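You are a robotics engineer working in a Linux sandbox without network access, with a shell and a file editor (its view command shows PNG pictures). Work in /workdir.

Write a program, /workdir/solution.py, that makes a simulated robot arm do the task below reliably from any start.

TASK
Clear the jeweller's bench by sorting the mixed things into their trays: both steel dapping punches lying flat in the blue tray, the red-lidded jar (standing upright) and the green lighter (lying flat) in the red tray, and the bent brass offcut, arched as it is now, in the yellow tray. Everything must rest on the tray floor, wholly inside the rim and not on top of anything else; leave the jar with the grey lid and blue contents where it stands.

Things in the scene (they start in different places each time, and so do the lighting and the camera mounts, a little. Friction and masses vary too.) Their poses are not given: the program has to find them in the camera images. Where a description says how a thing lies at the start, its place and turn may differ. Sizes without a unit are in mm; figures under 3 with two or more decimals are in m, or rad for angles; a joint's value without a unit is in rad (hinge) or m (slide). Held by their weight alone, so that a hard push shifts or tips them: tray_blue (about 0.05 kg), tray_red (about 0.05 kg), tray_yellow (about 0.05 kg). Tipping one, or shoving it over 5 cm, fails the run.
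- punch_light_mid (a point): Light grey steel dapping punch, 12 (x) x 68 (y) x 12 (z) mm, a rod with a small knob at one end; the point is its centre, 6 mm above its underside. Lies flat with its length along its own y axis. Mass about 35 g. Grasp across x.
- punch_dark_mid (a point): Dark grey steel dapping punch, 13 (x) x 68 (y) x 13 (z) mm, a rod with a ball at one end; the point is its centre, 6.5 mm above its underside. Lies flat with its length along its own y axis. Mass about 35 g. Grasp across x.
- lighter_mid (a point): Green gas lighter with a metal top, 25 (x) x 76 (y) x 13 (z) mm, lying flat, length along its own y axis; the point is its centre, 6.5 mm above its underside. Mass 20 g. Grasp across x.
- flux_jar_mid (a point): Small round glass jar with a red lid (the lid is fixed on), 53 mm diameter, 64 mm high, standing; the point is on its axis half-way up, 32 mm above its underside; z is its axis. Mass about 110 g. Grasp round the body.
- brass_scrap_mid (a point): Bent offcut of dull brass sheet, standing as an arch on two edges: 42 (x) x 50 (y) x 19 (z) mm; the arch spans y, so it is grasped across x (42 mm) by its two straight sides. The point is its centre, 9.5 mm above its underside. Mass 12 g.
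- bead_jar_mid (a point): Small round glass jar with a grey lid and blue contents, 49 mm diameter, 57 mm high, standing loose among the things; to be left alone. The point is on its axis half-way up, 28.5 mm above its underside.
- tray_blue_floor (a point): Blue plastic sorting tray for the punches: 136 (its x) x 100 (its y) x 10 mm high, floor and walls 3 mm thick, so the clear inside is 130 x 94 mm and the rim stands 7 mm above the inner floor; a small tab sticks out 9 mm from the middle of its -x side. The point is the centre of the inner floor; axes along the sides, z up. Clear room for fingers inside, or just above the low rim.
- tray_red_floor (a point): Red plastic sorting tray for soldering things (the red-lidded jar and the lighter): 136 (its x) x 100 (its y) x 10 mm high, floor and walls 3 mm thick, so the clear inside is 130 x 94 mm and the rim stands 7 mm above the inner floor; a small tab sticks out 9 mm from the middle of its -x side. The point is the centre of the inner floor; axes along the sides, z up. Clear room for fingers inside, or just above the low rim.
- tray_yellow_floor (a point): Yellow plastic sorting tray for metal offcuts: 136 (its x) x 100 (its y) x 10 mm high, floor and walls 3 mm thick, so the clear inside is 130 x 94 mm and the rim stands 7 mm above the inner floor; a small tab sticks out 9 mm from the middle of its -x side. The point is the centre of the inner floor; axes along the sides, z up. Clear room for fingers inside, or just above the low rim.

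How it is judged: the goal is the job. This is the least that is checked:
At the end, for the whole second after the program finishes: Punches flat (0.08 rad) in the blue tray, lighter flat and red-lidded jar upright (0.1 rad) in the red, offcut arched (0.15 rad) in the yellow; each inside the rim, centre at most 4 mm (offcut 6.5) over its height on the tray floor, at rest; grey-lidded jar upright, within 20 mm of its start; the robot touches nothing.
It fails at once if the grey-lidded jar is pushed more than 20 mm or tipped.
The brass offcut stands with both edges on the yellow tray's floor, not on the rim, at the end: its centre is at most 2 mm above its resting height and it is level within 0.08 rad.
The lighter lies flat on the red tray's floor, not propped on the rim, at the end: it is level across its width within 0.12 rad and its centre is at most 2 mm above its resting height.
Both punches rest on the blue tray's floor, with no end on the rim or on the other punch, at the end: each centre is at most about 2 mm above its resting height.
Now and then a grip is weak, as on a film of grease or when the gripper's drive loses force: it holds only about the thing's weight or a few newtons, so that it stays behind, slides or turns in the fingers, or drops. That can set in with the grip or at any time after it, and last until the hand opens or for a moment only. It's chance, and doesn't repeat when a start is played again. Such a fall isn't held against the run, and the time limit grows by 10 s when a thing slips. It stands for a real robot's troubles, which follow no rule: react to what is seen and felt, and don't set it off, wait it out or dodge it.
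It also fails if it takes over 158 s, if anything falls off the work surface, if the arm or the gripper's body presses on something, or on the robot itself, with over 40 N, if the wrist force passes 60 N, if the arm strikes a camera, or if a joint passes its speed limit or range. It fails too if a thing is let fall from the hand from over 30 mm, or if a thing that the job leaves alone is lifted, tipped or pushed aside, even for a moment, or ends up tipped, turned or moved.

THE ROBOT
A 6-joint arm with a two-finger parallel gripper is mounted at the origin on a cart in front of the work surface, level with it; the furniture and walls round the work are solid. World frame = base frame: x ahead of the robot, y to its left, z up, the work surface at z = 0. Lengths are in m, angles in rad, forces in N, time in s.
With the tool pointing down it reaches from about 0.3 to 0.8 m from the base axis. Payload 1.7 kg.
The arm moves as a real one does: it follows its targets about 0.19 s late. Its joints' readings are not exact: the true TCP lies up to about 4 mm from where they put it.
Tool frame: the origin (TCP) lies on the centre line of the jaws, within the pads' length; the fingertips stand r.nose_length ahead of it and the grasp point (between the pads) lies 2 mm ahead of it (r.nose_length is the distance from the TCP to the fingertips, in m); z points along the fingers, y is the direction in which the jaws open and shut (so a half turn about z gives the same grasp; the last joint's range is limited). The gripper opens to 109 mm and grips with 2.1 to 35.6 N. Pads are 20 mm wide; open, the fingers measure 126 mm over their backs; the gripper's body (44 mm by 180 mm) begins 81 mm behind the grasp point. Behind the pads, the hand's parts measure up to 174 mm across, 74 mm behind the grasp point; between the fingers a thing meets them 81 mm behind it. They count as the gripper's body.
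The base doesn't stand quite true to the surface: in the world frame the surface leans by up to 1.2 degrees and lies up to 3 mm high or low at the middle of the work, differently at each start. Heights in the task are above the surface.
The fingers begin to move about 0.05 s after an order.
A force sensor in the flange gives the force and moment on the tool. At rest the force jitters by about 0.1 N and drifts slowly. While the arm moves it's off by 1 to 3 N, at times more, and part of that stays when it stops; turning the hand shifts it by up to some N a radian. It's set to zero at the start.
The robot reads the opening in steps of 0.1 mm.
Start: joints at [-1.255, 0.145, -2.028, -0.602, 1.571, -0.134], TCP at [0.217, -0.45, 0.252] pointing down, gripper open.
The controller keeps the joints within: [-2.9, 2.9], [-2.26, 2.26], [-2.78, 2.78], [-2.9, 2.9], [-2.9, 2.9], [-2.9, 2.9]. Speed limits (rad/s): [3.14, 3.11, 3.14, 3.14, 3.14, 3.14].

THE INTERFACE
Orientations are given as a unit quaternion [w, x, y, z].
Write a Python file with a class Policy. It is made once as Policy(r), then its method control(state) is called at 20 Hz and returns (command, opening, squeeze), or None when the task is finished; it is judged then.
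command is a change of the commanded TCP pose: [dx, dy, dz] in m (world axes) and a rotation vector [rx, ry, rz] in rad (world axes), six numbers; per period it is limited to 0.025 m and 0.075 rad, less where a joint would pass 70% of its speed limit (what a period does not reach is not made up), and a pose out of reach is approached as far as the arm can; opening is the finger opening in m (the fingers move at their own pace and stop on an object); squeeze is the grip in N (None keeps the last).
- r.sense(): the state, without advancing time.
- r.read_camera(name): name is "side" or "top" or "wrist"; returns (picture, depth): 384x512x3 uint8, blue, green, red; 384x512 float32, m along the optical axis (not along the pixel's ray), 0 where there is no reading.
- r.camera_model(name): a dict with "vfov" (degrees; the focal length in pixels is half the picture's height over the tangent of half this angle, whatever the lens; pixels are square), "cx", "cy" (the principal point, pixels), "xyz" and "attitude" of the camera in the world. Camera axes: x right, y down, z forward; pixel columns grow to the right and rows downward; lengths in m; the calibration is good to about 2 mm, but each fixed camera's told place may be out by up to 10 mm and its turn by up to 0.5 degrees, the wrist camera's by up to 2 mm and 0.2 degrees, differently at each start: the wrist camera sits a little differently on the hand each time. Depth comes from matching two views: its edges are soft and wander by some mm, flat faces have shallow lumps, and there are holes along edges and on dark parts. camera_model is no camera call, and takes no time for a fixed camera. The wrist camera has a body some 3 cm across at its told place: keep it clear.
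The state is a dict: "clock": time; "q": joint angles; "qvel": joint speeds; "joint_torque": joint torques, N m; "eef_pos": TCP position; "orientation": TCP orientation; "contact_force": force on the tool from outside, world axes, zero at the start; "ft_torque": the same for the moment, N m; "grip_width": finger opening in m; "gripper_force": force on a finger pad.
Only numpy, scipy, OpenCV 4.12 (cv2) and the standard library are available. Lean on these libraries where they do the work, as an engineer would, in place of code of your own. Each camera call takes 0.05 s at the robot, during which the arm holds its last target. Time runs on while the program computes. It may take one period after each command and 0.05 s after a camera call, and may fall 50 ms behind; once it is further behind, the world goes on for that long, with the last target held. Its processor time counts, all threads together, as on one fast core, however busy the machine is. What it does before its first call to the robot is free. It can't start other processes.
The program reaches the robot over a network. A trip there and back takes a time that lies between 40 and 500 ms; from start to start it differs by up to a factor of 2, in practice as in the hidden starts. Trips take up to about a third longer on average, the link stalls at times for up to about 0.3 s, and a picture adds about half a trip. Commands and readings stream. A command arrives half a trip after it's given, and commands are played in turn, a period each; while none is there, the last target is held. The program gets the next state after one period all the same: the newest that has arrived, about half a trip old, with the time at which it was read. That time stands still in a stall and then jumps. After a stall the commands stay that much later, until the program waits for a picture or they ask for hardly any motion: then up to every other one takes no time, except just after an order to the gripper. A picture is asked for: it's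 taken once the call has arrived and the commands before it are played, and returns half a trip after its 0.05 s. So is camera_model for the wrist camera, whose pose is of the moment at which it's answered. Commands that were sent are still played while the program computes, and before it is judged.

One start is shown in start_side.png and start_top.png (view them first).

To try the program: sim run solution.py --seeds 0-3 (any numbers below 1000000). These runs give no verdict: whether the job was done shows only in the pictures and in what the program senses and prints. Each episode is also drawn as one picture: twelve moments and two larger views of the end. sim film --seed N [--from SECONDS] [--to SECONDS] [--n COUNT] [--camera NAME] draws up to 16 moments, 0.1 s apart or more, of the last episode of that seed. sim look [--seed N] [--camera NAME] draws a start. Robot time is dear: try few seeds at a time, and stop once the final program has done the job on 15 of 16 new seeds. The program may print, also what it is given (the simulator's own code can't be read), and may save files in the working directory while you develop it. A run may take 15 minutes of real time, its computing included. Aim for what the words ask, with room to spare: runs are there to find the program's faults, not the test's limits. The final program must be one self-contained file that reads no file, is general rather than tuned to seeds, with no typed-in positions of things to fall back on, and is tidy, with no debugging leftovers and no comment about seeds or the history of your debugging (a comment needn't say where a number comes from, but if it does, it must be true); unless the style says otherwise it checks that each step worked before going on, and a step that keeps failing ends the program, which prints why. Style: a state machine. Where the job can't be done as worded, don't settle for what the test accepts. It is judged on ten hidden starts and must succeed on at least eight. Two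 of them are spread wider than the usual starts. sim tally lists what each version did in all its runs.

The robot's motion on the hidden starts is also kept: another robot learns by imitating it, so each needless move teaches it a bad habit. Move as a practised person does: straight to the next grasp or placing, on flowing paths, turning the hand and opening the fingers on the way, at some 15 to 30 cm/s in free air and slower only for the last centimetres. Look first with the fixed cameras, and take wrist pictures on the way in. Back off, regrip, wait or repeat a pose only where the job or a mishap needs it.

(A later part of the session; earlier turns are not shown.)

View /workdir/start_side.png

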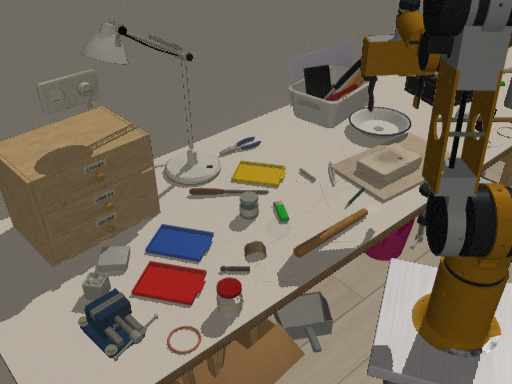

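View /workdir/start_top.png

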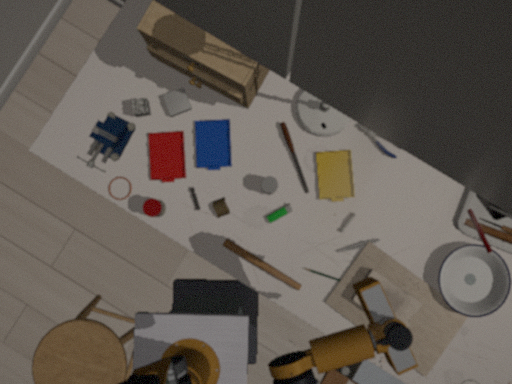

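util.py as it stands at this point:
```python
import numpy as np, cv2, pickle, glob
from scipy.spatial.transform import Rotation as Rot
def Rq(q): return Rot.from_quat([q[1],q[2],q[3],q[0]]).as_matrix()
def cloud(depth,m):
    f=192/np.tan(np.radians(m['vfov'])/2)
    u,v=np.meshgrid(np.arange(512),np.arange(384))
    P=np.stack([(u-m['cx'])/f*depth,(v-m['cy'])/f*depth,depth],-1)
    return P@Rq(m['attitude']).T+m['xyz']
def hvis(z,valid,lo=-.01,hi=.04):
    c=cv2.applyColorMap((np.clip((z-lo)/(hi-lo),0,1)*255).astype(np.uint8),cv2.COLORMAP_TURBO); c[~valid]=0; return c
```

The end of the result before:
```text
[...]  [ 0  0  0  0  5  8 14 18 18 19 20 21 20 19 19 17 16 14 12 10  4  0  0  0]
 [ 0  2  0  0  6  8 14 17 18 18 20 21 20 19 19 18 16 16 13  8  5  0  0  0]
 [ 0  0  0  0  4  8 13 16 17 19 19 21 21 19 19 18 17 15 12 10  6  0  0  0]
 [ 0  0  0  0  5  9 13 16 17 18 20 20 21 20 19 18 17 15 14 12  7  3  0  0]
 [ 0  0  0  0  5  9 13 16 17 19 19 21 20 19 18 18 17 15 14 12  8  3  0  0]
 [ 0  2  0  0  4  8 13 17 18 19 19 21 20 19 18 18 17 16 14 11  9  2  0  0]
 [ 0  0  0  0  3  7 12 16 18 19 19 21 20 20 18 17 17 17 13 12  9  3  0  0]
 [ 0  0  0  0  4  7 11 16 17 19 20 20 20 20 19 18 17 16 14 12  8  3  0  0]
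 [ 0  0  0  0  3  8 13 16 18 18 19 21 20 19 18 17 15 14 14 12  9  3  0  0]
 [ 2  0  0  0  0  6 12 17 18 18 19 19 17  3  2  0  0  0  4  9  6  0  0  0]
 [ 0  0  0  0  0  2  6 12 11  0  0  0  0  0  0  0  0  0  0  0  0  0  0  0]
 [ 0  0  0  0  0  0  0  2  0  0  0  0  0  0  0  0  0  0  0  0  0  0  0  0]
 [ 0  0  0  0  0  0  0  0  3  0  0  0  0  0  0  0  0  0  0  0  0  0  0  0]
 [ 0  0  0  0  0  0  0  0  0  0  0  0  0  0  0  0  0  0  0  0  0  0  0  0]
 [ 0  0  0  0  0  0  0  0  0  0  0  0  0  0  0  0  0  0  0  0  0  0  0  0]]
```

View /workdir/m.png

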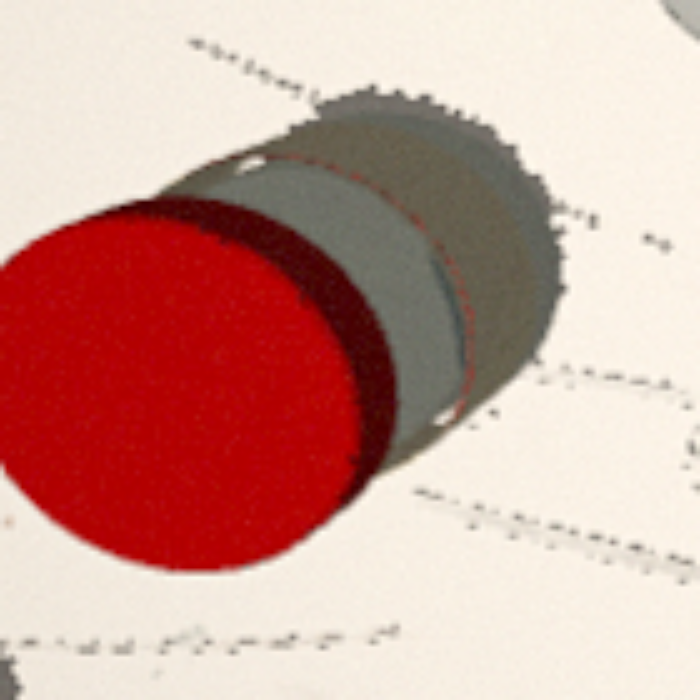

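```bash
cd /workdir; cat > solution.py <<'E'
"""Clear the jeweller's bench: sort two punches, a lighter, a jar and an offcut into their trays.

The top camera gives a first guess of everything.  Each thing then goes through the states
APPROACH, GRASP, CARRY, LOWER and RELEASE.  A wrist picture on the way in corrects each guess, the
finger opening is watched while a thing is held, and a picture at the release confirms the result.
Lengths are in m and angles in rad; a height is measured from the bench, a z in the world frame.
"""
from dataclasses import dataclass
from enum import Enum, auto
from itertools import permutations, product

import cv2
import numpy as np
from scipy.spatial.transform import Rotation
from scipy.stats import theilslopes

# ------------------------------------------------------------------------------------ the job


@dataclass(frozen=True)
class Kind:
    name: str
    tray: str
    length: float       # along the pads
    width: float        # across the jaws
    height: float       # of its top where it is gripped
    tip: float          # fingertip height above its underside when gripped
    slots: tuple        # usual places in the tray: x, y, direction of its length


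ACROSS = np.pi / 2
PUNCH = Kind("punch", "blue", 0.068, 0.011, 0.011, 0.0025,
             ((-0.026, 0, ACROSS), (0.026, 0, ACROSS), (0, -0.018, 0), (0, 0.018, 0)))
LIGHTER = Kind("lighter", "red", 0.076, 0.025, 0.013, 0.004,
               ((-0.034, 0, ACROSS), (0.034, 0, ACROSS)))
OFFCUT = Kind("offcut", "yellow", 0.050, 0.042, 0.019, 0.007, ((0, 0, 0), (0, 0, ACROSS)))
JAR = Kind("jar", "red", 0.053, 0.053, 0.064, 0.020, ((-0.027, 0, 0), (0.027, 0, 0)))
KINDS = (PUNCH, LIGHTER, OFFCUT, JAR)

TRAY_INSIDE = np.array([0.065, 0.047])      # half sizes
TRAY_WALL = TRAY_FLOOR = 0.003
TRAY_HEIGHT = 0.010

# ------------------------------------------------------------------------------------ the robot

PERIOD = 0.05
TIME_LIMIT = 150.0
SPEED, ACCELERATION = 0.28, 0.8             # level travel
TURN_SPEED, TURN_ACCELERATION = 1.3, 4.0
YAW_RANGE = 2.1             # about the radial direction; keeps the last joint off its limits
SQUEEZE = 20.0
CONTACT_FORCE = 7.0
BODY_FRONT = 0.0225         # tool x of the face of the gripper's body that the wrist camera sees
BODY_EDGE = -0.0874         # tool z of that face's lower edge, as the wrist camera should see it

LOOK_HEIGHT = 0.085         # fingertip heights for wrist pictures
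FIRST_LOOK_HEIGHT = 0.13
SEARCH_HEIGHT = 0.20
CARRY_HEIGHT = 0.038        # underside of a carried thing
SIDE_MARGIN, TOP_MARGIN = 0.012, 0.016      # kept from obstacles while travelling
JAW_GAPS = (0.011, 0.008, 0.005)            # choices of room between pad and thing before a grasp
RELEASE_GAP = 0.004
SET_DOWN_GAP = 0.001
MAX_TRIES = 5

CELL = 0.002                # size of a map cell
MAP_LOW, MAP_HIGH = np.array([0.16, -0.76]), np.array([0.92, 0.44])

# ------------------------------------------------------------------------------------ geometry


def rotation(quaternion):
    return Rotation.from_quat(quaternion, scalar_first=True)


def turned(points, angle):
    """Points (..., 2) turned about the origin; the angle broadcasts against them."""
    points = np.asarray(points, float)
    c, s = np.cos(angle), np.sin(angle)
    return np.stack([c * points[..., 0] - s * points[..., 1],
                     s * points[..., 0] + c * points[..., 1]], -1)


def ramp(value, low, high):
    return np.clip((value - low) / (high - low), 0, 1)


def lattice(x_range, y_range, step):
    """Points that fill a rectangle, edges included."""
    axes = [np.linspace(a, b, int(np.ceil(abs(b - a) / step)) + 1) for a, b in (x_range, y_range)]
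    return np.stack(np.meshgrid(*axes), -1).reshape(-1, 2)


def footprint(kind):
    """Points that cover a thing's underside, in its own frame."""
    half = np.array([kind.length, kind.width]) / 2
    points = lattice((-half[0], half[0]), (-half[1], half[1]), 0.007)
    if kind is JAR:
        points /= np.maximum(np.linalg.norm(points, axis=1, keepdims=True) / half[0], 1)
    return points


def allowed_yaws(angle, step, xy):
    """All angle + n * step that the last joint allows over xy."""
    radial = np.arctan2(xy[1], xy[0])
    first = np.ceil((radial - YAW_RANGE - angle) / step)
    return np.arange(angle + first * step, radial + YAW_RANGE, step)


@dataclass
class Plane:
    slope: np.ndarray
    offset: float

    def z(self, xy):
        return np.asarray(xy)[..., :2] @ self.slope + self.offset

    def refitted(self, points, focus, reach, tolerance):
        """The bench plane among the points, most exact within reach of the focus."""
        points = points[np.abs(points[:, 2] - self.z(points)) < 0.04].astype(float)
        if len(points) < 100:
            return self
        error = points[:, 2] - self.z(points)
        error -= np.median(error)
        weight = np.exp(-np.sum((points[:, :2] - focus) ** 2, 1) / (2 * reach) ** 2)
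        basis = np.c_[points[:, :2], np.ones(len(points))]
        for factor in (6, 3, 1.5, 1, 1):
            w = weight * (np.abs(error) < factor * tolerance)
            fit = np.linalg.lstsq(basis * w[:, None], points[:, 2] * w, rcond=None)[0]
            error = points[:, 2] - basis @ fit
        return Plane(fit[:2], fit[2])


@dataclass
class Sighting:
    """Where a thing lies."""
    xy: np.ndarray
    angle: float            # direction of its length
    top: float              # height of its top at its middle
    score: float = 1.0
    pitch: float = 0.0      # slope of its top along its length
    roll: float = 0.0       # and across it


@dataclass(eq=False)
class Thing:
    kind: Kind
    name: str
    seen: Sighting = None   # None while it is lost
    confirmed: bool = False     # seen by the wrist camera
    done: bool = False
    tries: int = 0

    def distance(self, points):
        """Distance of points (..., 2) from its outline."""
        local = turned(points - self.seen.xy, -self.seen.angle)
        if self.kind is JAR:
            return np.linalg.norm(local, axis=-1) - JAR.width / 2
        half = np.array([self.kind.length, self.kind.width]) / 2
        return np.linalg.norm(np.maximum(np.abs(local) - half, 0), axis=-1)


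@dataclass
class Tray:
    xy: np.ndarray
    angle: float

    def room(self, points):
        """How far points (..., 2) lie inside the rim."""
        return np.min(TRAY_INSIDE - np.abs(turned(points - self.xy, -self.angle)), -1)

    def holds(self, kind, seen):
        """Whether a thing rests level on the floor, inside the rim."""
        outline = seen.xy + turned(footprint(kind), seen.angle)
        return (self.room(outline).min() > -0.001
                and abs(seen.top - TRAY_FLOOR - kind.height) < 0.0028
                and abs(seen.pitch) < 0.075 and abs(seen.roll) < 0.11)


# ------------------------------------------------------------------------------------ vision


class Colours:
    """How much each of some white-balanced pixels belongs to each colour, 0 to 1."""

    def __init__(self, bgr):
        b, g, r = np.moveaxis(bgr + 5, -1, 0)
        self.red = ramp(r / np.maximum(g, b), 1.5, 2.0)
        self.green = ramp(g / np.maximum(r, b), 1.2, 1.5)
        self.blue = ramp(b / r, 1.4, 1.8)
        self.yellow = ramp(np.minimum(r, g) / b, 1.5, 1.9)
        self.brass = ramp(g / b, 1.1, 1.25) * (1 - ramp(r / g, 1.35, 1.6)) * (1 - self.green)
        self.grey = 1 - np.maximum.reduce([self.red, self.green, self.blue, self.yellow])
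        self.brightness = (b + g + r) / 3


class Camera:
    def __init__(self, model):
        self.focal = 192 / np.tan(np.radians(model["vfov"]) / 2)
        self.centre = np.array([model["cx"], model["cy"]])
        self.position = np.array(model["xyz"], float)
        self.axes = rotation(model["attitude"]).as_matrix()

    def rays(self, u, v):
        u, v = np.broadcast_arrays(u, v)
        local = np.stack([u - self.centre[0], v - self.centre[1], np.full(u.shape, self.focal)], -1)
        return (local @ self.axes.T / self.focal).astype(np.float32)

    def pixels(self, points):
        local = (points - self.position) @ self.axes
        return local[:, :2] / local[:, 2:] * self.focal + self.centre


def clean_depth(depth):
    """Depth with small holes filled, and a mask without the smear at depth edges."""
    far = np.float32(9)
    depth = np.where(depth > 0, depth, far)
    depth = cv2.medianBlur(depth, 3)
    for _ in range(2):
        depth = np.where(depth < far, depth, cv2.erode(depth, np.ones((3, 3), np.uint8)))
    step = cv2.morphologyEx(depth, cv2.MORPH_GRADIENT, np.ones((3, 3), np.uint8))
    return depth, (depth < far) & (step < 0.04 * depth)


class WristCamera(Camera):
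    """The wrist camera in the tool frame, its mount corrected from a picture of the hand."""

    def __init__(self, model, state, picture, depth):
        super().__init__(model)
        tool = rotation(state["orientation"]).as_matrix()
        self.position = tool.T @ (self.position - state["eef_pos"])
        self.axes = tool.T @ self.axes
        self.all_rays = self.rays(np.arange(512)[None], np.arange(384)[:, None])
        self.position = self.position + self.mount_error(picture, depth)

    def mount_error(self, picture, depth):
        points = self.points(depth)
        front = np.median(points[355:380, 100:400, 0][depth[355:380, 100:400] > 0])
        fingers = points[(depth > 0) & (np.abs(points[..., 2] + 0.04) < 0.02)][:, 1]
        middle = (np.median(fingers[fingers < 0]) + np.median(fingers[fingers > 0])) / 2
        first_row = 315
        fall = -np.diff(picture[first_row:355, 215:315, 0].mean(1))     # the body has no blue in it
        peak = 2 + np.argmax(fall[2:-2])
        rows = np.arange(peak - 2, peak + 3)
        edge_row = first_row + 0.5 + np.average(rows, weights=np.maximum(fall[rows], 1e-6))
        ray = self.rays(265, edge_row)
        edge = self.position[2] + ray[2] * (front - self.position[0]) / ray[0]
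        return np.clip([BODY_FRONT - front, -middle, BODY_EDGE - edge], -0.004, 0.004)

    def points(self, depth):
        return self.all_rays * depth[..., None] + self.position.astype(np.float32)

    def hand_mask(self, opening):
        """The pixels that the hand covers."""
        mask = np.zeros((384, 512), np.uint8)
        mask[322:] = 1
        inner = opening / 2
        slices = ((0.010, 0.009, 0.015), (0.010, 0.014, -0.020), (0.012, 0.014, -0.066),
                  (0.020, 0.034, -0.068), (0.020, 0.034, -0.080))       # half width, thickness, z
        for side, pair in product((-1, 1), zip(slices, slices[1:])):
            corners = [(x, side * y, z) for half, thick, z in pair
                       for x in (-half, half) for y in (inner, inner + thick)]
            hull = cv2.convexHull(self.pixels(np.array(corners)).astype(np.int32))
            cv2.fillConvexPoly(mask, hull, 1)
        return mask


class Patch:
    """A picture redrawn from straight above: a height and a colour for each map cell."""

    def __init__(self, points, bgr, plane):
        height = points[:, 2] - plane.z(points)
        cells = np.rint((points[:, :2] - MAP_LOW) / CELL).astype(np.int32)
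        size = np.rint((MAP_HIGH - MAP_LOW) / CELL)
        keep = np.flatnonzero((cells[:, 0] >= 0) & (cells[:, 0] < size[0]) & (cells[:, 1] >= 0)
                              & (cells[:, 1] < size[1]) & (height > -0.03) & (height < 0.55))
        ix, iy = cells[keep].T
        first = np.array([ix.min(), iy.min()])
        highest = np.full((iy.max() + 1 - first[1], ix.max() + 1 - first[0]), -1, np.int64)
        rank = ((height[keep] + 0.03) * 1e5).astype(np.int64) << 24 | keep
        np.maximum.at(highest.ravel(), (iy - first[1]) * highest.shape[1] + ix - first[0], rank)
        self.known = highest >= 0
        source = np.where(self.known, highest & 0xFFFFFF, keep[0])
        self.height = np.where(self.known, height[source], 0).astype(np.float32)
        self.bgr = np.where(self.known[..., None], bgr[source], 100).astype(np.float32)
        self.colours = Colours(self.bgr)
        self.first = first
        self.window = np.s_[first[1]:iy.max() + 1, first[0]:ix.max() + 1]
        columns, rows = np.meshgrid(np.arange(highest.shape[1]), np.arange(highest.shape[0]))
        self.xy = MAP_LOW + (np.stack([columns, rows], -1) + first) * CELL

    def between(self, low, high):
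        return ramp(self.height, low - 0.001, low + 0.001) * (self.height < high)

    def shows(self, xy, radius):
        near = np.linalg.norm(self.xy - xy, axis=-1) < radius
        return self.known[near].sum() > 0.85 * np.pi * (radius / CELL) ** 2

    def bars(self, evidence, around, length, width, count, turns=18):
        """The best matches (xy, angle, score) of a bar of evidence with little around it."""
        rows, columns = evidence.shape
        side = int(np.hypot(rows, columns)) + 2
        long, wide = (int(round(size / CELL / 2)) * 2 + 1 for size in (length, width))
        both = np.dstack([evidence, around]).astype(np.float32)
        found = []
        for angle in np.arange(turns) * np.pi / turns:
            warp = cv2.getRotationMatrix2D((columns / 2, rows / 2), np.degrees(angle), 1)
            warp[:, 2] += (side - columns) / 2, (side - rows) / 2
            inner, outer = cv2.split(cv2.warpAffine(both, warp, (side, side), borderValue=(0, 0.4)))
            flanks, ends = cv2.blur(outer, (long, 3)), cv2.blur(outer, (9, wide))
            a, b = wide // 2 + 4, long // 2 + 8
            score = cv2.blur(inner, (long, wide))
            score[a:-a] -= 0.6 * cv2.max(flanks[2 * a:], flanks[:-2 * a])
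            score[:, b:-b] -= 0.8 * cv2.max(ends[:, 2 * b:], ends[:, :-2 * b])
            for _ in range(count):
                _, best, _, at = cv2.minMaxLoc(score)
                cv2.circle(score, at, long // 2, -1, -1)
                cell = cv2.invertAffineTransform(warp) @ (*at, 1)
                found.append((self.xy[0, 0] + cell * CELL, angle, best))
        matches = []
        for match in sorted(found, key=lambda m: -m[2]):
            offsets = [np.abs(turned(match[0] - xy, -angle)) for xy, angle, _ in matches]
            if all(x > 0.7 * length or y > width / 2 + 0.009 for x, y in offsets):
                matches.append(match)
        return matches[:count]


def white_balanced(picture, bench):
    """Colours scaled so that the bench is a grey of 100."""
    return picture * (100 / np.median(picture[bench][::20], 0)).astype(np.float32)


class TopView:
    """First guesses from the top camera: its depth is too coarse for flat things."""

    def __init__(self, model, picture, depth, tcp):
        camera, zoom = Camera(model), 1.6
        depth, valid = clean_depth(depth)
        picture, depth, valid = (cv2.resize(image, None, fx=zoom, fy=zoom)
                                 for image in (picture, depth, valid.astype(np.float32)))
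        rows, columns = np.nonzero((valid > 0.99) & (np.abs(depth - camera.position[2]) < 0.55))
        rays = camera.rays((columns + 0.5) / zoom - 0.5, (rows + 0.5) / zoom - 0.5)
        points = camera.position + rays * depth[rows, columns, None]
        along = np.clip(points[:, :2] @ tcp[:2] / (tcp[:2] @ tcp[:2]), 0, 1)
        near_arm = np.linalg.norm(points[:, :2] - along[:, None] * tcp[:2], axis=1) < 0.17
        keep = ~(near_arm & (points[:, 2] > 0.05))
        points, picture = points[keep], picture[rows[keep], columns[keep]]
        self.plane = Plane(np.zeros(2), 0.0).refitted(points[::30], (MAP_LOW + MAP_HIGH) / 2, 0.3, 0.005)
        bench = np.abs(points[:, 2] - self.plane.z(points)) < 0.006
        self.patch = Patch(points, white_balanced(picture, bench), self.plane)
        reach = np.linalg.norm(self.patch.xy, axis=-1)
        self.in_reach = (reach > 0.28) & (reach < 0.82) & self.patch.known

    def blob(self, mask, area, opening):
        """Centre and direction of the solid blob nearest in size to the area, or None."""
        disc = cv2.getStructuringElement(cv2.MORPH_ELLIPSE, (int(opening / CELL) | 1,) * 2)
        mask = cv2.morphologyEx(mask.astype(np.uint8), cv2.MORPH_CLOSE, np.ones((7, 7), np.uint8))
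        outlines = cv2.findContours(cv2.morphologyEx(mask, cv2.MORPH_OPEN, disc),
                                    cv2.RETR_EXTERNAL, cv2.CHAIN_APPROX_NONE)[0]
        errors = [abs(np.log((cv2.contourArea(o) + 1) * CELL ** 2 / area)) for o in outlines]
        if not errors or min(errors) > 0.8:
            return None
        centre, (a, b), degrees = cv2.minAreaRect(outlines[np.argmin(errors)])
        return self.patch.xy[0, 0] + np.array(centre) * CELL, np.radians(degrees + 90 * (a < b))

    def tray(self, colour):
        mask = (getattr(self.patch.colours, colour) > 0.5) & (self.patch.height < 0.025)
        found = self.blob(mask, 4 * np.prod(TRAY_INSIDE + TRAY_WALL), 0.05)
        return found and Tray(*found)

    def sightings(self, kind, count):
        patch, colours = self.patch, self.patch.colours
        low = self.in_reach & (patch.height < 0.03)
        if kind is JAR:
            mask = self.in_reach & (colours.red > 0.5) & (np.abs(patch.height - JAR.height) < 0.03)
            found = self.blob(mask, np.pi * JAR.width ** 2 / 4, 0.03)
            return [Sighting(*found, JAR.height)] if found else []
        if kind is LIGHTER:
            matches = patch.bars(colours.green * low, colours.green, 0.056, 0.020, count, 12)
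        elif kind is OFFCUT:
            brass = colours.brass * (1 - ramp(colours.brightness, 65, 80)) * (1 - colours.yellow)
            matches = patch.bars(brass * low, colours.brass, 0.040, 0.036, count, 6)
        else:
            light = cv2.GaussianBlur(np.log(colours.brightness), (0, 0), 1.0)
            background = cv2.morphologyEx(light, cv2.MORPH_CLOSE, np.ones((13, 13), np.uint8))
            dark = np.sqrt(ramp(background - light, 0.03, 0.4))
            matches = patch.bars(dark * colours.grey * low, dark, 0.060, 0.008, count)
        return [Sighting(xy, angle, kind.height, score) for xy, angle, score in matches if score > 0.1]

    def offset_to(self, other):
        """The shift that lays this view's coloured things on those of a wrist patch."""
        def tint(patch):
            colours = patch.colours
            return np.dstack([colours.red, colours.green + colours.blue, colours.brass])
        reach = 18
        mine = np.zeros((*np.rint((MAP_HIGH - MAP_LOW) / CELL).astype(int)[::-1], 3), np.float32)
        mine[self.patch.window] = tint(self.patch)
        mine = cv2.copyMakeBorder(mine, *[reach] * 4, cv2.BORDER_CONSTANT)
        (x, y), (rows, columns) = other.first, other.known.shape
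        template = (tint(other) - 0.4) * other.known[..., None]
        fit = cv2.matchTemplate(mine[y:y + rows + 2 * reach, x:x + columns + 2 * reach],
                                template.astype(np.float32), cv2.TM_CCORR)
        return (reach - np.array(cv2.minMaxLoc(fit)[3])) * CELL


class WristView:
    """One wrist picture, with the hand and what it holds left out of the patch."""

    def __init__(self, camera, picture, depth, state, plane, holding):
        self.tcp, self.opening = state["eef_pos"], state["grip_width"]
        self.tool = rotation(state["orientation"]).as_matrix()
        depth, self.valid = clean_depth(depth)
        self.local = camera.points(depth)
        self.points = self.local @ self.tool.T.astype(np.float32) + self.tcp.astype(np.float32)
        hidden = camera.hand_mask(self.opening)
        self.between_jaws = ((np.abs(self.local[..., 0]) < 0.055)
                             & (np.abs(self.local[..., 1]) < self.opening / 2 + 0.006))
        if holding:
            hidden[self.between_jaws & (self.points[..., 2] > plane.z(self.tcp) + 0.02)] = 1
        self.scene = self.valid & (cv2.dilate(hidden, np.ones((7, 7), np.uint8)) == 0)
        points, pixels = self.points[::3, ::3], picture[::3, ::3]
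        plain = self.scene[::3, ::3] & (pixels.min(-1) > 0.6 * pixels.max(-1))
        self.plane = plane.refitted(points[plain], self.tcp[:2], 0.06, 0.0012)
        bench = plain & (np.abs(points[..., 2] - self.plane.z(points)) < 0.01)
        white = np.median(pixels[bench], 0) if bench.any() else np.full(3, 100)
        self.bgr = picture * (100 / white).astype(np.float32)

    def make_patch(self):
        self.patch = Patch(self.points[self.scene], self.bgr[self.scene], self.plane)

    def evidence(self, kind):
        patch, colours = self.patch, self.patch.colours
        if kind is JAR:
            return colours.red * patch.between(0.052, 0.09)
        if kind is OFFCUT:
            return colours.brass * patch.between(0.0085, 0.04)
        if kind is PUNCH:
            return colours.grey * patch.between(0.0075, 0.035)
        near_green = cv2.dilate(cv2.blur(colours.green, (5, 5)), np.ones((23, 23), np.uint8))
        return np.maximum(colours.green, colours.grey * near_green) * patch.between(0.009, 0.04)

    def sightings(self, kind, count):
        evidence = self.evidence(kind)
        gaps = cv2.morphologyEx((~self.patch.known).astype(np.uint8), cv2.MORPH_OPEN, np.ones((5, 5)))
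        length, width, turns = {PUNCH: (0.060, 0.006, 18), LIGHTER: (0.070, 0.020, 12),
                                OFFCUT: (0.036, 0.036, 3), JAR: (0.040, 0.040, 1)}[kind]
        around = np.maximum(evidence, 0.4 * gaps) if kind is PUNCH else evidence
        matches = self.patch.bars(evidence, around, length, width, count, turns)
        return [self.measured(kind, evidence, *match) for match in matches if match[2] > 0.35]

    def measured(self, kind, evidence, xy, angle, score):
        """A rough match made exact from the cells that belong to it."""
        cells, heights = self.patch.xy[evidence > 0.5], self.patch.height[evidence > 0.5]
        half = np.array([kind.length, kind.width]) / 2
        for slack in (0.007, 0.004):
            own = np.all(np.abs(turned(cells - xy, -angle)) < half + slack, 1)
            points, height = cells[own] - xy, heights[own]
            if kind is OFFCUT:      # its length runs where the arch bends most
                x, y = points.T
                fit = np.linalg.lstsq(np.c_[x * x, x * y, y * y, x, y, np.ones(len(x))], height, rcond=None)[0]
                direction = np.linalg.eigh([[fit[0], fit[1] / 2], [fit[1] / 2, fit[2]]])[1][:, 0]
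            else:
                direction = np.linalg.eigh(np.cov(points.T))[1][:, 1]
            angle = np.arctan2(direction[1], direction[0])
            local = turned(points, -angle)
            middle = np.percentile(local, (2, 98), axis=0).mean(0)
            xy = xy + turned(middle, angle)
        local -= middle
        core = np.all(np.abs(local) < np.maximum(half * 0.7, CELL), 1)
        if core.sum() < 6:
            core[:] = True
        x, y = local[core].T
        terms = [np.ones(len(x)), x, y] + [x * x] * (kind is OFFCUT)
        top, pitch, roll = np.linalg.lstsq(np.transpose(terms), height[core], rcond=None)[0][:3]
        return Sighting(xy, angle, top, score, pitch, 0.0 if kind is PUNCH else roll)

    def refit_tray(self, colour, tray):
        """Lay the tray's outline on as much of its rim as shows."""
        patch = self.patch
        rim = patch.xy[(getattr(patch.colours, colour) > 0.5) & (np.abs(patch.height - 0.009) < 0.003)]
        xy, angle = tray.xy, tray.angle
        for tolerance in (0.025, 0.012, 0.006, 0.004, 0.003):
            local = turned(rim - xy, -angle)
            outside = np.abs(local) - (TRAY_INSIDE + TRAY_WALL / 2)
            axis, error = outside.argmax(1), outside.max(1)
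            on_tab = (axis == 0) & (np.abs(local[:, 1]) < 0.022)
            use = (np.abs(error) < tolerance) & ~on_tab
            if use.sum() < 60:
                return
            normal = (np.eye(2)[axis] * np.sign(local))[use]
            lever = (local[use, 0] * normal[:, 1] - local[use, 1] * normal[:, 0]) / 0.05
            jacobian = np.c_[normal, lever]
            step = np.linalg.solve(jacobian.T @ jacobian + 5 * np.eye(3), jacobian.T @ error[use])
            xy, angle = xy + turned(step[:2], angle), angle + step[2] / 0.05
        tray.xy, tray.angle = xy, angle

    def floor_z(self, colour, xy):
        """World z of a tray's floor at xy."""
        near = self.scene & (np.abs(self.points[..., :2] - xy.astype(np.float32)).max(-1) < 0.05)
        points = self.points[near][getattr(Colours(self.bgr[near]), colour) > 0.5]
        height = points[:, 2] - self.plane.z(points)
        height = height[np.abs(height - TRAY_FLOOR) < 0.003]
        return self.plane.z(xy) + (np.median(height) if len(height) > 200 else TRAY_FLOOR)

    def between_fingers(self, kind):
        """The thing that lies between the fingers, or None."""
        strip = self.valid & self.between_jaws & (np.abs(self.local[..., 1]) < 0.27 * kind.width)
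        local, points, colours = self.local[strip], self.points[strip], Colours(self.bgr[strip])
        height = points[:, 2] - self.plane.z(points)
        colour = {PUNCH: colours.grey, LIGHTER: np.maximum(colours.green, colours.grey),
                  OFFCUT: colours.brass, JAR: colours.red}[kind]
        own = (colour > 0.5) & (height > TRAY_HEIGHT + 0.001) & (local[:, 2] > -0.06) & (local[:, 2] < 0.04)
        bins = np.rint(local[own, 0] / CELL)
        values, counts = np.unique(bins, return_counts=True)
        x = values[counts >= 4] * CELL
        z = np.array([np.median(height[own][bins == value]) for value in values[counts >= 4]])
        if len(x) < 0.3 * kind.length / CELL:
            return None
        pitch, level = theilslopes(z, x, method="joint")[:2]
        on_top = np.abs(z - level - pitch * x) < (0.012 if kind is OFFCUT else 0.004)
        if on_top.sum() < 0.3 * kind.length / CELL:
            return None
        x, z = x[on_top], z[on_top]
        middle = x.max() + CELL / 2 - kind.length / 2 * np.cos(np.arctan(pitch))
        top = level + pitch * middle
        if kind is OFFCUT:
            arch = np.polyfit(x - middle, z, 2)
            pitch, top = arch[1], arch[2]
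        ahead = self.tool[:2, 0]
        return Sighting(self.tcp[:2] + middle * ahead, np.arctan2(ahead[1], ahead[0]), top, pitch=pitch)


# ------------------------------------------------------------------------------------ planning


def hand_points(openings, load=None):
    """Points on the underside of the hand and of its load: x, y, height above the fingertips."""
    parts = [(lattice((-0.026, 0.026), (-0.094, 0.094), 0.012), 0.086),     # body
             (lattice((0.03, 0.092), (-0.025, 0.025), 0.012), 0.140)]       # camera
    for opening, side in product(openings, (-1, 1)):
        for thickness, height in ((0.009, 0.0), (0.014, 0.018)):
            span = (side * opening / 2, side * (opening / 2 + thickness))
            parts.append((lattice((-0.010, 0.010), span, 0.005), height))
    if load is not None:
        parts.append((footprint(load.kind) + (load.ahead, 0), -load.hang))
    return np.vstack([np.c_[points, np.full(len(points), height)] for points, height in parts])


class Relief:
    """Heights of all that stands on the bench."""

    def __init__(self, top_patch):
        size = np.rint((MAP_HIGH - MAP_LOW) / CELL).astype(int)
        self.height = np.zeros(size[::-1], np.float32)
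        height = cv2.medianBlur(top_patch.height, 3)
        self.height[top_patch.window] = np.where(height > 0.014, height, 0)

    def shift(self, offset):
        self.height = np.roll(self.height, np.rint(offset / CELL).astype(int), (1, 0))

    def merge(self, patch):
        height = cv2.medianBlur(patch.height, 3)
        self.height[patch.window][patch.known] = np.where(height > 0.002, height, 0)[patch.known]

    def paint(self, thing, height, margin):
        xy = thing.seen.xy + lattice((-0.06, 0.06), (-0.06, 0.06), CELL * 0.7)
        self.height[self.cells(xy[thing.distance(xy) <= margin])] = height

    def cells(self, xy):
        index = np.rint((xy - MAP_LOW) / CELL).astype(int)
        rows, columns = self.height.shape
        return np.clip(index[..., 1], 0, rows - 1), np.clip(index[..., 0], 0, columns - 1)

    def widened(self, margin):
        disc = cv2.getStructuringElement(cv2.MORPH_ELLIPSE, (2 * round(margin / CELL) + 1,) * 2)
        return cv2.dilate(self.height, disc)

    def lowest_tips(self, heights, hand, xy, yaw):
        """For each pose, the fingertip height at which the hand would meet the given heights."""
        points = xy[:, None] + turned(hand[:, :2], yaw[:, None])
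        return np.max(heights[self.cells(points)] - hand[:, 2], 1)


def glide(duration, ease):
    """Progress from 0 to 1 at each period, with a smooth start and stop."""
    count = max(int(np.ceil(duration / PERIOD)), 2)
    t = (np.arange(count) + 0.5) * duration / count
    speed = np.sin(np.pi / 2 * np.minimum(np.minimum(t, duration - t) / ease, 1)) ** 2
    return np.cumsum(speed) / speed.sum()


def level_glide(distance, turn):
    cruise = max(distance / SPEED, turn / TURN_SPEED)
    ease = max(min(np.sqrt(distance / ACCELERATION), SPEED / ACCELERATION),
               min(np.sqrt(turn / TURN_ACCELERATION), TURN_SPEED / TURN_ACCELERATION), 0.1)
    return glide(max(cruise, ease) + ease, ease)


def upright_glide(distance, at_least=0.0):
    ease = min(np.sqrt(distance / ACCELERATION), SPEED / ACCELERATION) + 0.04
    return glide(max(max(distance / SPEED, ease) + ease, at_least), max(ease, at_least / 2))


def delayed(progress, delay, count):
    return np.r_[np.zeros(delay), progress, np.ones(count)][:count]


def plan_path(relief, plane, hand, start, goal, waypoint):
    """A rise, a level move and a descent, overlapped as far as the obstacles allow.

    Poses are fingertip (x, y, z, yaw).  The path bends round tall things where that is shorter
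    than climbing over them.  A waypoint is raised if it lacks room.  Returns the pose for each
    period and the period in which the level move begins.
    """
    heights = np.maximum(relief.widened(SIDE_MARGIN), TRAY_HEIGHT)
    chord, turn = goal[:2] - start[:2], goal[3] - start[3]
    distance = np.linalg.norm(chord)
    options = []
    for bow in (0, 0.12, -0.12, 0.24, -0.24, 0.36, -0.36) if distance > 0.08 else (0,):
        length = distance * (1 + 8 / 3 * bow ** 2)
        s = np.r_[0, level_glide(length, abs(turn))]
        xy = start[:2] + np.outer(s, chord) + np.outer(4 * bow * s * (1 - s), turned(chord, ACROSS))
        floor = plane.z(xy) + TOP_MARGIN + relief.lowest_tips(heights, hand, xy, start[3] + s * turn)
        climb = max(floor.max() - max(start[2], goal[2]), 0)
        reach = np.linalg.norm(xy, axis=1)
        if bow == 0 or 0.32 < reach.min() and reach.max() < 0.76:
            options.append((length + 2 * climb, s, xy, floor))
        if climb == 0:
            break
    _, s, xy, floor = min(options, key=lambda option: option[0])
    sweep = distance + 0.04 * abs(turn)
    end_z = max(goal[2], floor[-1]) if waypoint else goal[2]
    if sweep < 0.015:
        floor = np.minimum(floor, max(start[2], end_z))
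    peak = max(start[2], end_z, floor.max())
    leaving = np.where(s * sweep > 0.002, floor, -1) - 1e-4
    arriving = np.where((1 - s) * sweep > 0.002, floor, -1) - 1e-4

    up = upright_glide(peak - start[2])
    down = upright_glide(peak - end_z, 0.7 * len(s) * PERIOD if waypoint else 0.45 + 4 * (peak - end_z))
    count = len(up) + len(s) + len(down)
    rise = start[2] + (peak - start[2]) * delayed(up, 0, count)
    for wait in range(len(up) + 1):
        step = np.clip(np.arange(count) + 1 - wait, 0, len(s) - 1)
        if np.all(rise >= leaving[step]):
            break
    arrival = wait + len(s) - 1
    for hold in range(max(arrival - len(down), 0), arrival + 1):
        fall = (peak - end_z) * delayed(down, hold, count)
        if np.all(peak - fall >= arriving[step]):
            break
    poses = np.c_[xy[step], rise - fall, start[3] + s[step] * turn]
    moving = np.flatnonzero(np.abs(poses - poses[-1]).max(1) > 1e-6)
    return poses[:moving[-1] + 2] if len(moving) else poses[-1:], wait


@dataclass
class Load:
    """How a thing sits in the hand."""
    kind: Kind
    ahead: float            # of its middle, along tool x
    hang: float             # of its lowest point below the fingertips
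    width: float = 0.0      # finger opening when it was gripped


@dataclass
class Grasp:
    xy: np.ndarray
    yaw: float
    tip: float              # fingertip height
    opening: float
    load: Load
    tight: bool             # the fingers may meet something on the way down


# ------------------------------------------------------------------------------------ policy


class State(Enum):
    CHOOSE = auto()
    SEARCH = auto()
    APPROACH = auto()
    GRASP = auto()
    CARRY = auto()
    LOWER = auto()
    RELEASE = auto()
    RECOVER = auto()
    WITHDRAW = auto()


class Event(Enum):
    """Why a move ended early."""
    SLIP = auto()
    CONTACT = auto()


class Policy:
    def __init__(self, r):
        self.r = r
        self.state = r.sense()
        self.opening = self.state["grip_width"]
        self.things = [Thing(PUNCH, "first punch"), Thing(PUNCH, "second punch"),
                       Thing(LIGHTER, "lighter"), Thing(OFFCUT, "offcut"), Thing(JAR, "jar")]
        self.target = self.load = self.grasp = self.slot = self.view = None
        self.velocity = np.zeros(4)
        self.chores = iter(())
        self.searched = []
        self.trouble = None
        self.steps = self.run()

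    def control(self, state):
        self.state = state
        next(self.chores, None)
        command = next(self.steps, None)
        return None if command is None else (command, self.opening, SQUEEZE)

    def run(self):
        handlers = {State.CHOOSE: self.choose, State.SEARCH: self.search,
                    State.APPROACH: self.approach, State.GRASP: self.take, State.CARRY: self.carry,
                    State.LOWER: self.lower, State.RELEASE: self.release,
                    State.RECOVER: self.recover, State.WITHDRAW: self.withdraw}
        state = self.survey()
        while state is not None:
            state = yield from handlers[state]()
        print(f"Stopped: {self.trouble}." if self.trouble else "Done: all five things are in their trays.")

    def report(self, text):
        print(f"{self.state['clock']:5.1f} s  {self.target.name}: {text}")

    # ---- states

    def survey(self):
        """Guess everything from the top camera and calibrate the wrist camera."""
        self.top = TopView(self.r.camera_model("top"), *self.r.read_camera("top"), self.state["eef_pos"])
        picture, depth = self.r.read_camera("wrist")
        model = self.r.camera_model("wrist")
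        self.state = self.r.sense()
        self.camera = WristCamera(model, self.state, picture, depth)
        self.plane, self.slopes = self.top.plane, []
        self.relief = Relief(self.top.patch)
        self.pose = np.zeros(4)
        self.synchronise()
        self.trays = {colour: self.top.tray(colour) for colour in ("blue", "red", "yellow")}
        for colour, tray in self.trays.items():
            if tray is None:
                self.trouble = f"the {colour} tray is not in the top picture"
                return None
        for kind in KINDS:
            things = [thing for thing in self.things if thing.kind is kind]
            for thing, seen in zip(things, self.top.sightings(kind, len(things))):
                thing.seen = seen
        return State.CHOOSE

    def choose(self):
        """Take the first thing of the order with the least empty travel."""
        yield from ()
        left = [thing for thing in self.things if not thing.done]
        hopeful = [thing for thing in left if thing.tries < MAX_TRIES]
        if not hopeful or self.state["clock"] > TIME_LIMIT:
            if left:
                reason = "time ran out before placing" if hopeful else f"{MAX_TRIES} tries failed for"
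                self.trouble = f"{reason} the " + ", the ".join(thing.name for thing in left)
            return State.WITHDRAW
        located = [thing for thing in hopeful if thing.seen]
        if not located:
            self.target = hopeful[0]
            return State.SEARCH

        def cost(order):
            stops = [self.pose[:2]] + [self.trays[thing.kind.tray].xy for thing in order]
            travel = sum(np.linalg.norm(thing.seen.xy - stop) for thing, stop in zip(order, stops))
            kinds = [thing.kind for thing in order]
            jar_in_the_way = JAR in kinds and LIGHTER in kinds[kinds.index(JAR):]
            doubtful = not order[0].confirmed and order[0].seen.score < 0.3
            return travel + 0.15 * jar_in_the_way + 0.5 * doubtful
        self.target = min(permutations(located), key=cost)[0]
        return State.APPROACH

    def search(self):
        """Look for a lost thing from higher up: here first, then before each tray."""
        places = [self.pose[:2].copy()] + sorted(
            (tray.xy * (1 - 0.14 / np.linalg.norm(tray.xy)) for tray in self.trays.values()),
            key=lambda xy: np.linalg.norm(xy - self.pose[:2]))
        self.report("searching")
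        for xy in places:
            yield from self.move(xy, SEARCH_HEIGHT, np.arctan2(xy[1], xy[0]))
            yield from self.look()
            if self.target.seen:
                return State.CHOOSE
        self.report("not found")
        self.target.tries = MAX_TRIES
        return State.CHOOSE

    def approach(self):
        """Come over the thing with the fingers ready, and see exactly how it lies."""
        thing = self.target
        thing.tries += 1
        grasp = self.plan_grasp(thing)
        height = max(LOOK_HEIGHT if self.view else FIRST_LOOK_HEIGHT, thing.seen.top + 0.035)
        expected = thing.seen
        yield from self.move(thing.seen.xy, height, grasp.yaw, thing.kind.width + 2 * JAW_GAPS[0])
        yield from self.look()
        if thing.seen is expected:
            self.report("not where it was expected")
            thing.seen, thing.confirmed = None, False
        if thing.seen is None or thing.done:
            return State.CHOOSE
        if np.linalg.norm(thing.seen.xy - self.pose[:2]) > 0.08:
            return State.APPROACH
        self.grasp = self.plan_grasp(thing)
        return State.GRASP

    def take(self):
        """Go down, close the fingers, and check that they stopped on the thing."""
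        thing, grasp = self.target, self.grasp
        blocked = yield from self.descend(grasp.xy, grasp.tip, grasp.yaw, grasp.opening, grasp.tight)
        if blocked:
            self.report("the fingers met something on the way down")
            return State.CHOOSE
        yield from self.set_fingers(0.0)
        self.synchronise()
        if abs(self.state["grip_width"] - thing.kind.width) > 0.006:
            self.report(f"the fingers closed to {self.state['grip_width'] * 1000:.0f} mm")
            yield from self.set_fingers(grasp.opening)
            return State.CHOOSE
        self.load = grasp.load
        self.load.width = self.state["grip_width"]
        self.load.hang = thing.kind.tip + grasp.tip - (self.pose[2] - self.plane.z(self.pose))
        self.load.hang = 2 * thing.kind.tip - self.load.hang
        self.relief.paint(thing, 0, 0.005)
        return State.CARRY

    def carry(self):
        """Bring the thing over its slot, and see the tray and how the thing sits in the hand."""
        load, colour = self.load, self.target.kind.tray
        xy, yaw = self.plan_slot(load, self.pose)[:2]
        if (yield from self.move(xy, CARRY_HEIGHT + load.hang, yaw)):
            return State.RECOVER
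        yield from self.look()
        if self.slipped():
            return State.RECOVER
        seen = self.view.between_fingers(load.kind)
        if seen:
            self.update_load(seen)
        xy, yaw = self.plan_slot(load, self.pose)[:2]
        floor = self.view.floor_z(colour, xy) - self.plane.z(xy)
        self.slot = (xy, floor + max(load.hang, 0.001) + SET_DOWN_GAP, yaw)
        return State.LOWER

    def lower(self):
        yield from self.descend(*self.slot)
        return State.RECOVER if self.slipped() else State.RELEASE

    def release(self):
        """Open the fingers and check that the thing rests on the tray's floor."""
        thing, kind = self.target, self.target.kind
        self.opening = self.load.width + 2 * RELEASE_GAP
        expected = Sighting(self.pose[:2] + turned((self.load.ahead, 0), self.pose[3]),
                            self.pose[3], TRAY_FLOOR + kind.height)
        self.load = None
        yield from self.wait(4)
        seen = self.wrist_view().between_fingers(kind)
        yield from self.set_fingers(self.opening)
        thing.seen = seen or expected
        thing.done = seen is not None and self.trays[kind.tray].holds(kind, seen)
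        self.relief.paint(thing, thing.seen.top, 0)
        self.report("placed" if thing.done else "does not seem to rest on the tray's floor")
        return State.CHOOSE if thing.done else State.APPROACH

    def recover(self):
        """After a slip, expect the thing below the place where the fingers lost it."""
        thing = self.target
        self.report("slipped out of the fingers")
        thing.seen = Sighting(self.last_held[:2], self.last_held[3], thing.kind.height)
        self.load = None
        self.opening = self.state["grip_width"]
        self.relief.paint(thing, thing.kind.height, 0)
        yield from ()
        return State.APPROACH if thing.tries < MAX_TRIES else State.CHOOSE

    def withdraw(self):
        yield from self.move(self.pose[:2], max(LOOK_HEIGHT, self.pose[2]), self.pose[3])
        yield from self.wait(4)
        return None

    # ---- decisions

    def plan_grasp(self, thing):
        """The grasp with room for the hand that needs the least turning, here and at the tray."""
        kind, seen = thing.kind, thing.seen
        in_tray = any(tray.room(seen.xy) > 0 for tray in self.trays.values())
        support = max(TRAY_FLOOR * in_tray, seen.top - kind.height - 0.002)
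        saved = self.relief.height.copy()
        self.relief.paint(thing, 0, 0.005)
        levels = [(self.relief.widened(margin), weight)
                  for margin, weight in ((0.002, 6.0), (0.004, 2.0), (0.008, 0.4))]
        self.relief.height = saved

        if kind is JAR:
            yaws, shifts = allowed_yaws(self.pose[3], np.pi / 12, seen.xy), (0,)
            efforts = np.abs(yaws - self.pose[3])
        else:
            yaws = allowed_yaws(seen.angle, np.pi, seen.xy)
            shifts = (0, -0.005, 0.005) if kind is OFFCUT else (0, -0.006, 0.006, -0.013, 0.013)
            efforts = [abs(yaw - self.pose[3]) + self.plan_slot(Load(kind, 0, kind.tip), (*seen.xy, 0, yaw))[2]
                       for yaw in yaws]
        efforts = efforts + 0.3 * np.abs(yaws - np.arctan2(seen.xy[1], seen.xy[0]))
        best_cost, best = np.inf, None
        for gap, shift in product(JAW_GAPS, shifts):
            xy = np.tile(seen.xy + turned((shift, 0), seen.angle), (len(yaws), 1))
            tip = kind.tip + max(support + seen.pitch * shift * (support > 0), 0)
            hand = hand_points([kind.width + 2 * gap])
            depths = [np.maximum(self.relief.lowest_tips(heights, hand, xy, yaws) - tip + 0.001, 0)
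                      for heights, _ in levels]
            costs = efforts + 40 * abs(shift) + 40 * (JAW_GAPS[0] - gap)
            for depth, (_, weight) in zip(depths, levels):
                costs = costs + weight * np.sqrt(depth / 0.01)
            i = np.argmin(costs)
            if costs[i] < best_cost:
                load = Load(kind, -shift * np.cos(yaws[i] - seen.angle), kind.tip)
                best_cost = costs[i]
                best = Grasp(xy[i], yaws[i], tip, kind.width + 2 * gap, load, depths[0][i] > 0.001)
        return best

    def slot_room(self, kind, ahead, xy, yaw, others):
        """The least room round a thing and the opened fingers, for each hand pose in the tray."""
        tray = self.trays[kind.tray]
        hand = hand_points([kind.width + 2 * RELEASE_GAP])
        hand[:, 2] += TRAY_FLOOR + kind.tip
        body = np.c_[footprint(kind) + (ahead, 0), np.zeros(len(footprint(kind)))]
        shape = np.vstack([body, hand[hand[:, 2] < 0.07]])
        allowance = 0.004 * (shape[:, 2] > 0)       # the fingers need less room than the thing
        points = xy[:, None] + turned(shape[:, :2], yaw[:, None])
        room = np.min((tray.room(points) + allowance)[:, shape[:, 2] < TRAY_HEIGHT + 0.004], 1)
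        for other in others:
            low = shape[:, 2] < other.seen.top + 0.004
            room = np.minimum(room, np.min((other.distance(points) + allowance)[:, low], 1))
        return room

    def plan_slot(self, load, pose):
        """Hand xy and yaw for setting a load down, coming from a pose; also the effort and room."""
        kind, tray = load.kind, self.trays[load.kind.tray]
        others = [thing for thing in self.things
                  if thing is not self.target and thing.seen and tray.room(thing.seen.xy) > -0.02]
        if load.kind is not self.target.kind:
            others.append(self.target)
        anywhere = [(x, y, angle) for x, y in lattice((-0.048, 0.048), (-0.03, 0.03), 0.006)
                    for angle in ((0,) if kind is JAR else (0, ACROSS))]
        for slots in (kind.slots, anywhere):
            poses = []
            for x, y, angle in slots:
                xy = tray.xy + turned((x, y), tray.angle)
                yaws = (allowed_yaws(pose[3], np.pi / 4, xy) if kind is JAR
                        else allowed_yaws(tray.angle + angle, np.pi, xy))
                poses += [(*xy, yaw) for yaw in yaws]
            yaw = np.array(poses)[:, 2]
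            xy = np.array(poses)[:, :2] - turned((load.ahead, 0), yaw)
            room = self.slot_room(kind, load.ahead, xy, yaw, others)
            if room.max() > 0.004:
                break
        tall = self.relief.widened(0.012)
        hand = hand_points([])
        tip = TRAY_FLOOR + load.hang
        overlap = np.maximum(self.relief.lowest_tips(tall, hand, xy, yaw) + 0.006 - tip, 0)
        effort = (np.abs(yaw - pose[3]) + 4 * np.linalg.norm(xy - pose[:2], axis=1)
                  + 0.3 * np.abs(yaw - np.arctan2(xy[:, 1], xy[:, 0]))
                  + 600 * np.maximum(0.006 - room, 0) + 3 * np.sqrt(overlap / 0.01))
        i = np.argmin(effort)
        return xy[i], yaw[i], effort[i], room[i]

    def update_load(self, seen):
        """Allow for a thing that has slid or turned in the fingers."""
        load, kind = self.load, self.load.kind
        tilt = np.arctan(seen.pitch)
        lowest = seen.top - kind.height * np.cos(tilt) - kind.length / 2 * abs(np.sin(tilt))
        hang = self.pose[2] - self.plane.z(self.pose) - lowest
        ahead = turned(seen.xy - self.pose[:2], -self.pose[3])[0] + kind.height * np.sin(tilt) * (kind is JAR)
        if hang > load.hang + 0.0035:
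            self.report(f"hangs {(hang - load.hang) * 1000:.0f} mm lower than it was gripped")
            load.hang = hang
        if abs(ahead - load.ahead) > 0.004:
            load.ahead = ahead

    # ---- seeing

    def wrist_view(self):
        picture, depth = self.r.read_camera("wrist")
        self.state = self.r.sense()
        self.synchronise()
        return WristView(self.camera, picture, depth, self.state, self.plane, self.load is not None)

    def look(self):
        """Take a wrist picture.  What is not needed at once is worked out during the next move."""
        yield from self.wait(3)
        for _ in self.chores:
            pass
        first = self.view is None
        self.view = view = self.wrist_view()
        view.make_patch()
        self.plane = view.plane
        self.slopes.append(view.plane.slope)
        if first:
            offset = self.top.offset_to(view.patch)
            self.relief.shift(offset)
            for item in [*self.trays.values(), *(thing.seen for thing in self.things if thing.seen)]:
                item.xy = item.xy + offset
        self.relief.merge(view.patch)
        for colour, tray in self.trays.items():
            view.refit_tray(colour, tray)
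        if self.load is None:
            self.update_things(view, self.target.kind)
        others = [kind for kind in KINDS if kind is not self.target.kind]
        self.chores = (self.update_things(view, kind) for kind in others)

    def update_things(self, view, kind):
        things = [thing for thing in self.things if thing.kind is kind]
        sightings = view.sightings(kind, len(things))
        unmatched = []
        for thing in sorted(things, key=lambda t: (t is self.target, not t.confirmed)):
            near = [seen for seen in sightings if thing.seen and np.linalg.norm(seen.xy - thing.seen.xy) < 0.03]
            if not near:
                unmatched.append(thing)
                continue
            seen = min(near, key=lambda s: np.linalg.norm(s.xy - thing.seen.xy))
            sightings = [other for other in sightings if other is not seen]
            if thing is self.target or view.patch.shows(seen.xy, kind.length / 2 + 0.006):
                self.accept(thing, seen)
        for thing in sorted(unmatched, key=lambda t: (t.confirmed and t is not self.target,
                                                      t.seen.score if t.seen else 0)):
            gone = thing.seen is None or thing is self.target or view.patch.shows(thing.seen.xy, 0.04)
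            if sightings and sightings[0].score > 0.6 and (gone or not thing.confirmed):
                self.accept(thing, sightings.pop(0))
            elif gone and not thing.confirmed:
                thing.seen = None

    def accept(self, thing, seen):
        """Take over a wrist sighting, and judge a thing anew if it has come to lie elsewhere."""
        unmoved = thing.done and np.linalg.norm(seen.xy - thing.seen.xy) < 0.008
        thing.seen, thing.confirmed = seen, True
        if not unmoved:
            thing.done = self.trays[thing.kind.tray].holds(thing.kind, seen) and self.leaves_room(thing)

    def leaves_room(self, thing):
        """Whether whatever else belongs in the thing's tray still fits in."""
        waiting = [other for other in self.things
                   if other is not thing and other.kind.tray == thing.kind.tray and not other.done]
        return all(self.plan_slot(Load(other.kind, 0, other.kind.tip), self.pose)[3] > 0.004 for other in waiting)

    # ---- moving

    def attitude(self, yaw):
        """The hand pointing square at the bench."""
        slope = np.mean(self.slopes, 0) if self.slopes else self.plane.slope
        return Rotation.from_rotvec([slope[1], -slope[0], 0]) * Rotation.from_euler("xz", [np.pi, yaw])

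    def measured_pose(self):
        tool = rotation(self.state["orientation"]).as_matrix()
        tip = self.state["eef_pos"] + self.r.nose_length * tool[:, 2]
        yaw = np.arctan2(tool[1, 0], tool[0, 0])
        return np.r_[tip, yaw + 2 * np.pi * np.rint((self.pose[3] - yaw) / (2 * np.pi))]

    def synchronise(self):
        """With the arm at rest, count the next moves from where it really is."""
        self.pose = self.measured_pose()
        self.hand = rotation(self.state["orientation"])
        self.resting_force = self.state["contact_force"]

    def command(self, pose):
        """The command for one period that takes the hand to a fingertip pose."""
        level = self.attitude(self.pose[3]) * self.hand.inv()
        hand = (self.attitude(pose[3]) * self.attitude(self.pose[3]).inv()
                * Rotation.from_rotvec(0.2 * level.as_rotvec()) * self.hand)
        nose = (0, 0, self.r.nose_length)
        shift = pose[:3] - self.pose[:3] - hand.apply(nose) + self.hand.apply(nose)
        turn = (hand * self.hand.inv()).as_rotvec()
        self.velocity, self.pose, self.hand = pose - self.pose, np.array(pose), hand
        return np.r_[shift, turn]

    def slipped(self):
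        if self.load is None:
            return False
        if self.state["grip_width"] > self.load.width - 0.001:
            self.last_held = self.measured_pose()
        return self.state["grip_width"] < 0.75 * self.load.width - 0.001

    def wait(self, periods):
        for _ in range(periods):
            self.slipped()
            yield np.zeros(6)

    def set_fingers(self, opening):
        """Order an opening and wait until the fingers are there or have stopped on something."""
        self.opening = opening
        start = earlier = self.state
        for _ in range(40):
            width, clock = self.state["grip_width"], self.state["clock"]
            if abs(width - opening) < 0.002:
                return
            if clock - earlier["clock"] > 0.08:
                if abs(width - earlier["grip_width"]) < 0.0004 and abs(width - start["grip_width"]) > 0.002:
                    return
                earlier = self.state
            yield np.zeros(6)

    def path_to(self, xy, height, yaw, opening, waypoint):
        goal = np.r_[xy, self.plane.z(xy) + height, yaw]
        openings = [self.load.width] if self.load else [self.opening, opening or self.opening]
        return plan_path(self.relief, self.plane, hand_points(openings, self.load), self.pose, goal, waypoint)

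    def move(self, xy, height, yaw, opening=None):
        """Travel to a waypoint, setting the fingers once they are clear.  True if the load slips."""
        poses, clear = self.path_to(xy, height, yaw, opening, True)
        for i, pose in enumerate(poses):
            if self.slipped():
                for _ in range(3):
                    yield self.command(self.pose + 0.6 * self.velocity)
                return True
            if opening is not None and i >= min(clear, len(poses) - 1):
                self.opening = opening
            yield self.command(pose)
        return False

    def descend(self, xy, height, yaw, opening=None, tight=False):
        """Go down to a grasp or a slot, backing off on contact.  True if stopped well short."""
        poses = self.path_to(xy, height, yaw, opening, False)[0]
        goal = poses[-1]
        if opening is not None:
            self.opening = opening
        if tight:
            poses = poses[poses[:, 2] > goal[2] + 0.012]
            creep = np.arange(0.012, -0.0001, -0.0003)
            poses = np.vstack([poses, goal + np.outer(creep, (0, 0, 1, 0))])
        for pose in [*poses, goal, goal, goal]:
            if self.state["contact_force"][2] - self.resting_force[2] > CONTACT_FORCE:
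                touch = self.measured_pose()[2]
                yield self.command(np.r_[self.pose[:2], touch + 0.001, self.pose[3]])
                yield from self.wait(4)
                return touch > goal[2] + 0.003
            if self.slipped():
                return True
            yield self.command(pose)
        return False
E
cat > t1.py <<'E'
from util import *
import solution as S, time
np.set_printoptions(suppress=True,linewidth=200,precision=3)
cv2.setNumThreads(1)
def draw(patch,items,trays):
    im=np.clip(patch.bgr*1.7,0,255).astype(np.uint8).copy()
    px=lambda p:np.rint((p-patch.xy[0,0])/S.CELL).astype(np.int32)
    for k,s in items:
        c=s.xy+S.turned(np.array([[1,1],[1,-1],[-1,-1],[-1,1]])*[k.length/2,k.width/2+.004],s.angle)
        cv2.polylines(im,[px(c)],True,(255,0,255));cv2.putText(im,'%s%.2f'%(k.name[0],s.score),tuple(px(s.xy+.012)),0,.35,(0,0,0))
    for t in trays:
        if t: cv2.polylines(im,[px(t.xy+S.turned(np.array([[1,1],[1,-1],[-1,-1],[-1,1]])*[.068,.05],t.angle))],True,(255,255,0))
    return im
if __name__=='__main__':
  t=[]
  for f in sorted(glob.glob('data/*.pkl'))[:20]:
    d=pickle.load(open(f,'rb'));t0=time.process_time()
    v=S.TopView(d['top_m'],*d['top'],d['s0']['eef_pos']);t1=time.process_time()
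    tr=[v.tray(c) for c in('blue','red','yellow')]
    it=[(k,s) for k in S.KINDS for s in v.sightings(k,3 if k is S.PUNCH else 2)];t2=time.process_time()
    c=S.WristCamera(d['wrist_m'],d['s0'],*d['wrist'])
    print('%.2f %.2f'%(t1-t0,t2-t1),c.position*1e3,d.get('rows',[''])[-1],[(k.name[0],round(s.score,2)) for k,s in it])
    t.append(cv2.resize(draw(v.patch,it,tr),(380,600)))
  cv2.imwrite('m.png',np.vstack([np.hstack(t[i:i+5]) for i in range(0,20,5)])[:1800])
E
python3 t1.py
```

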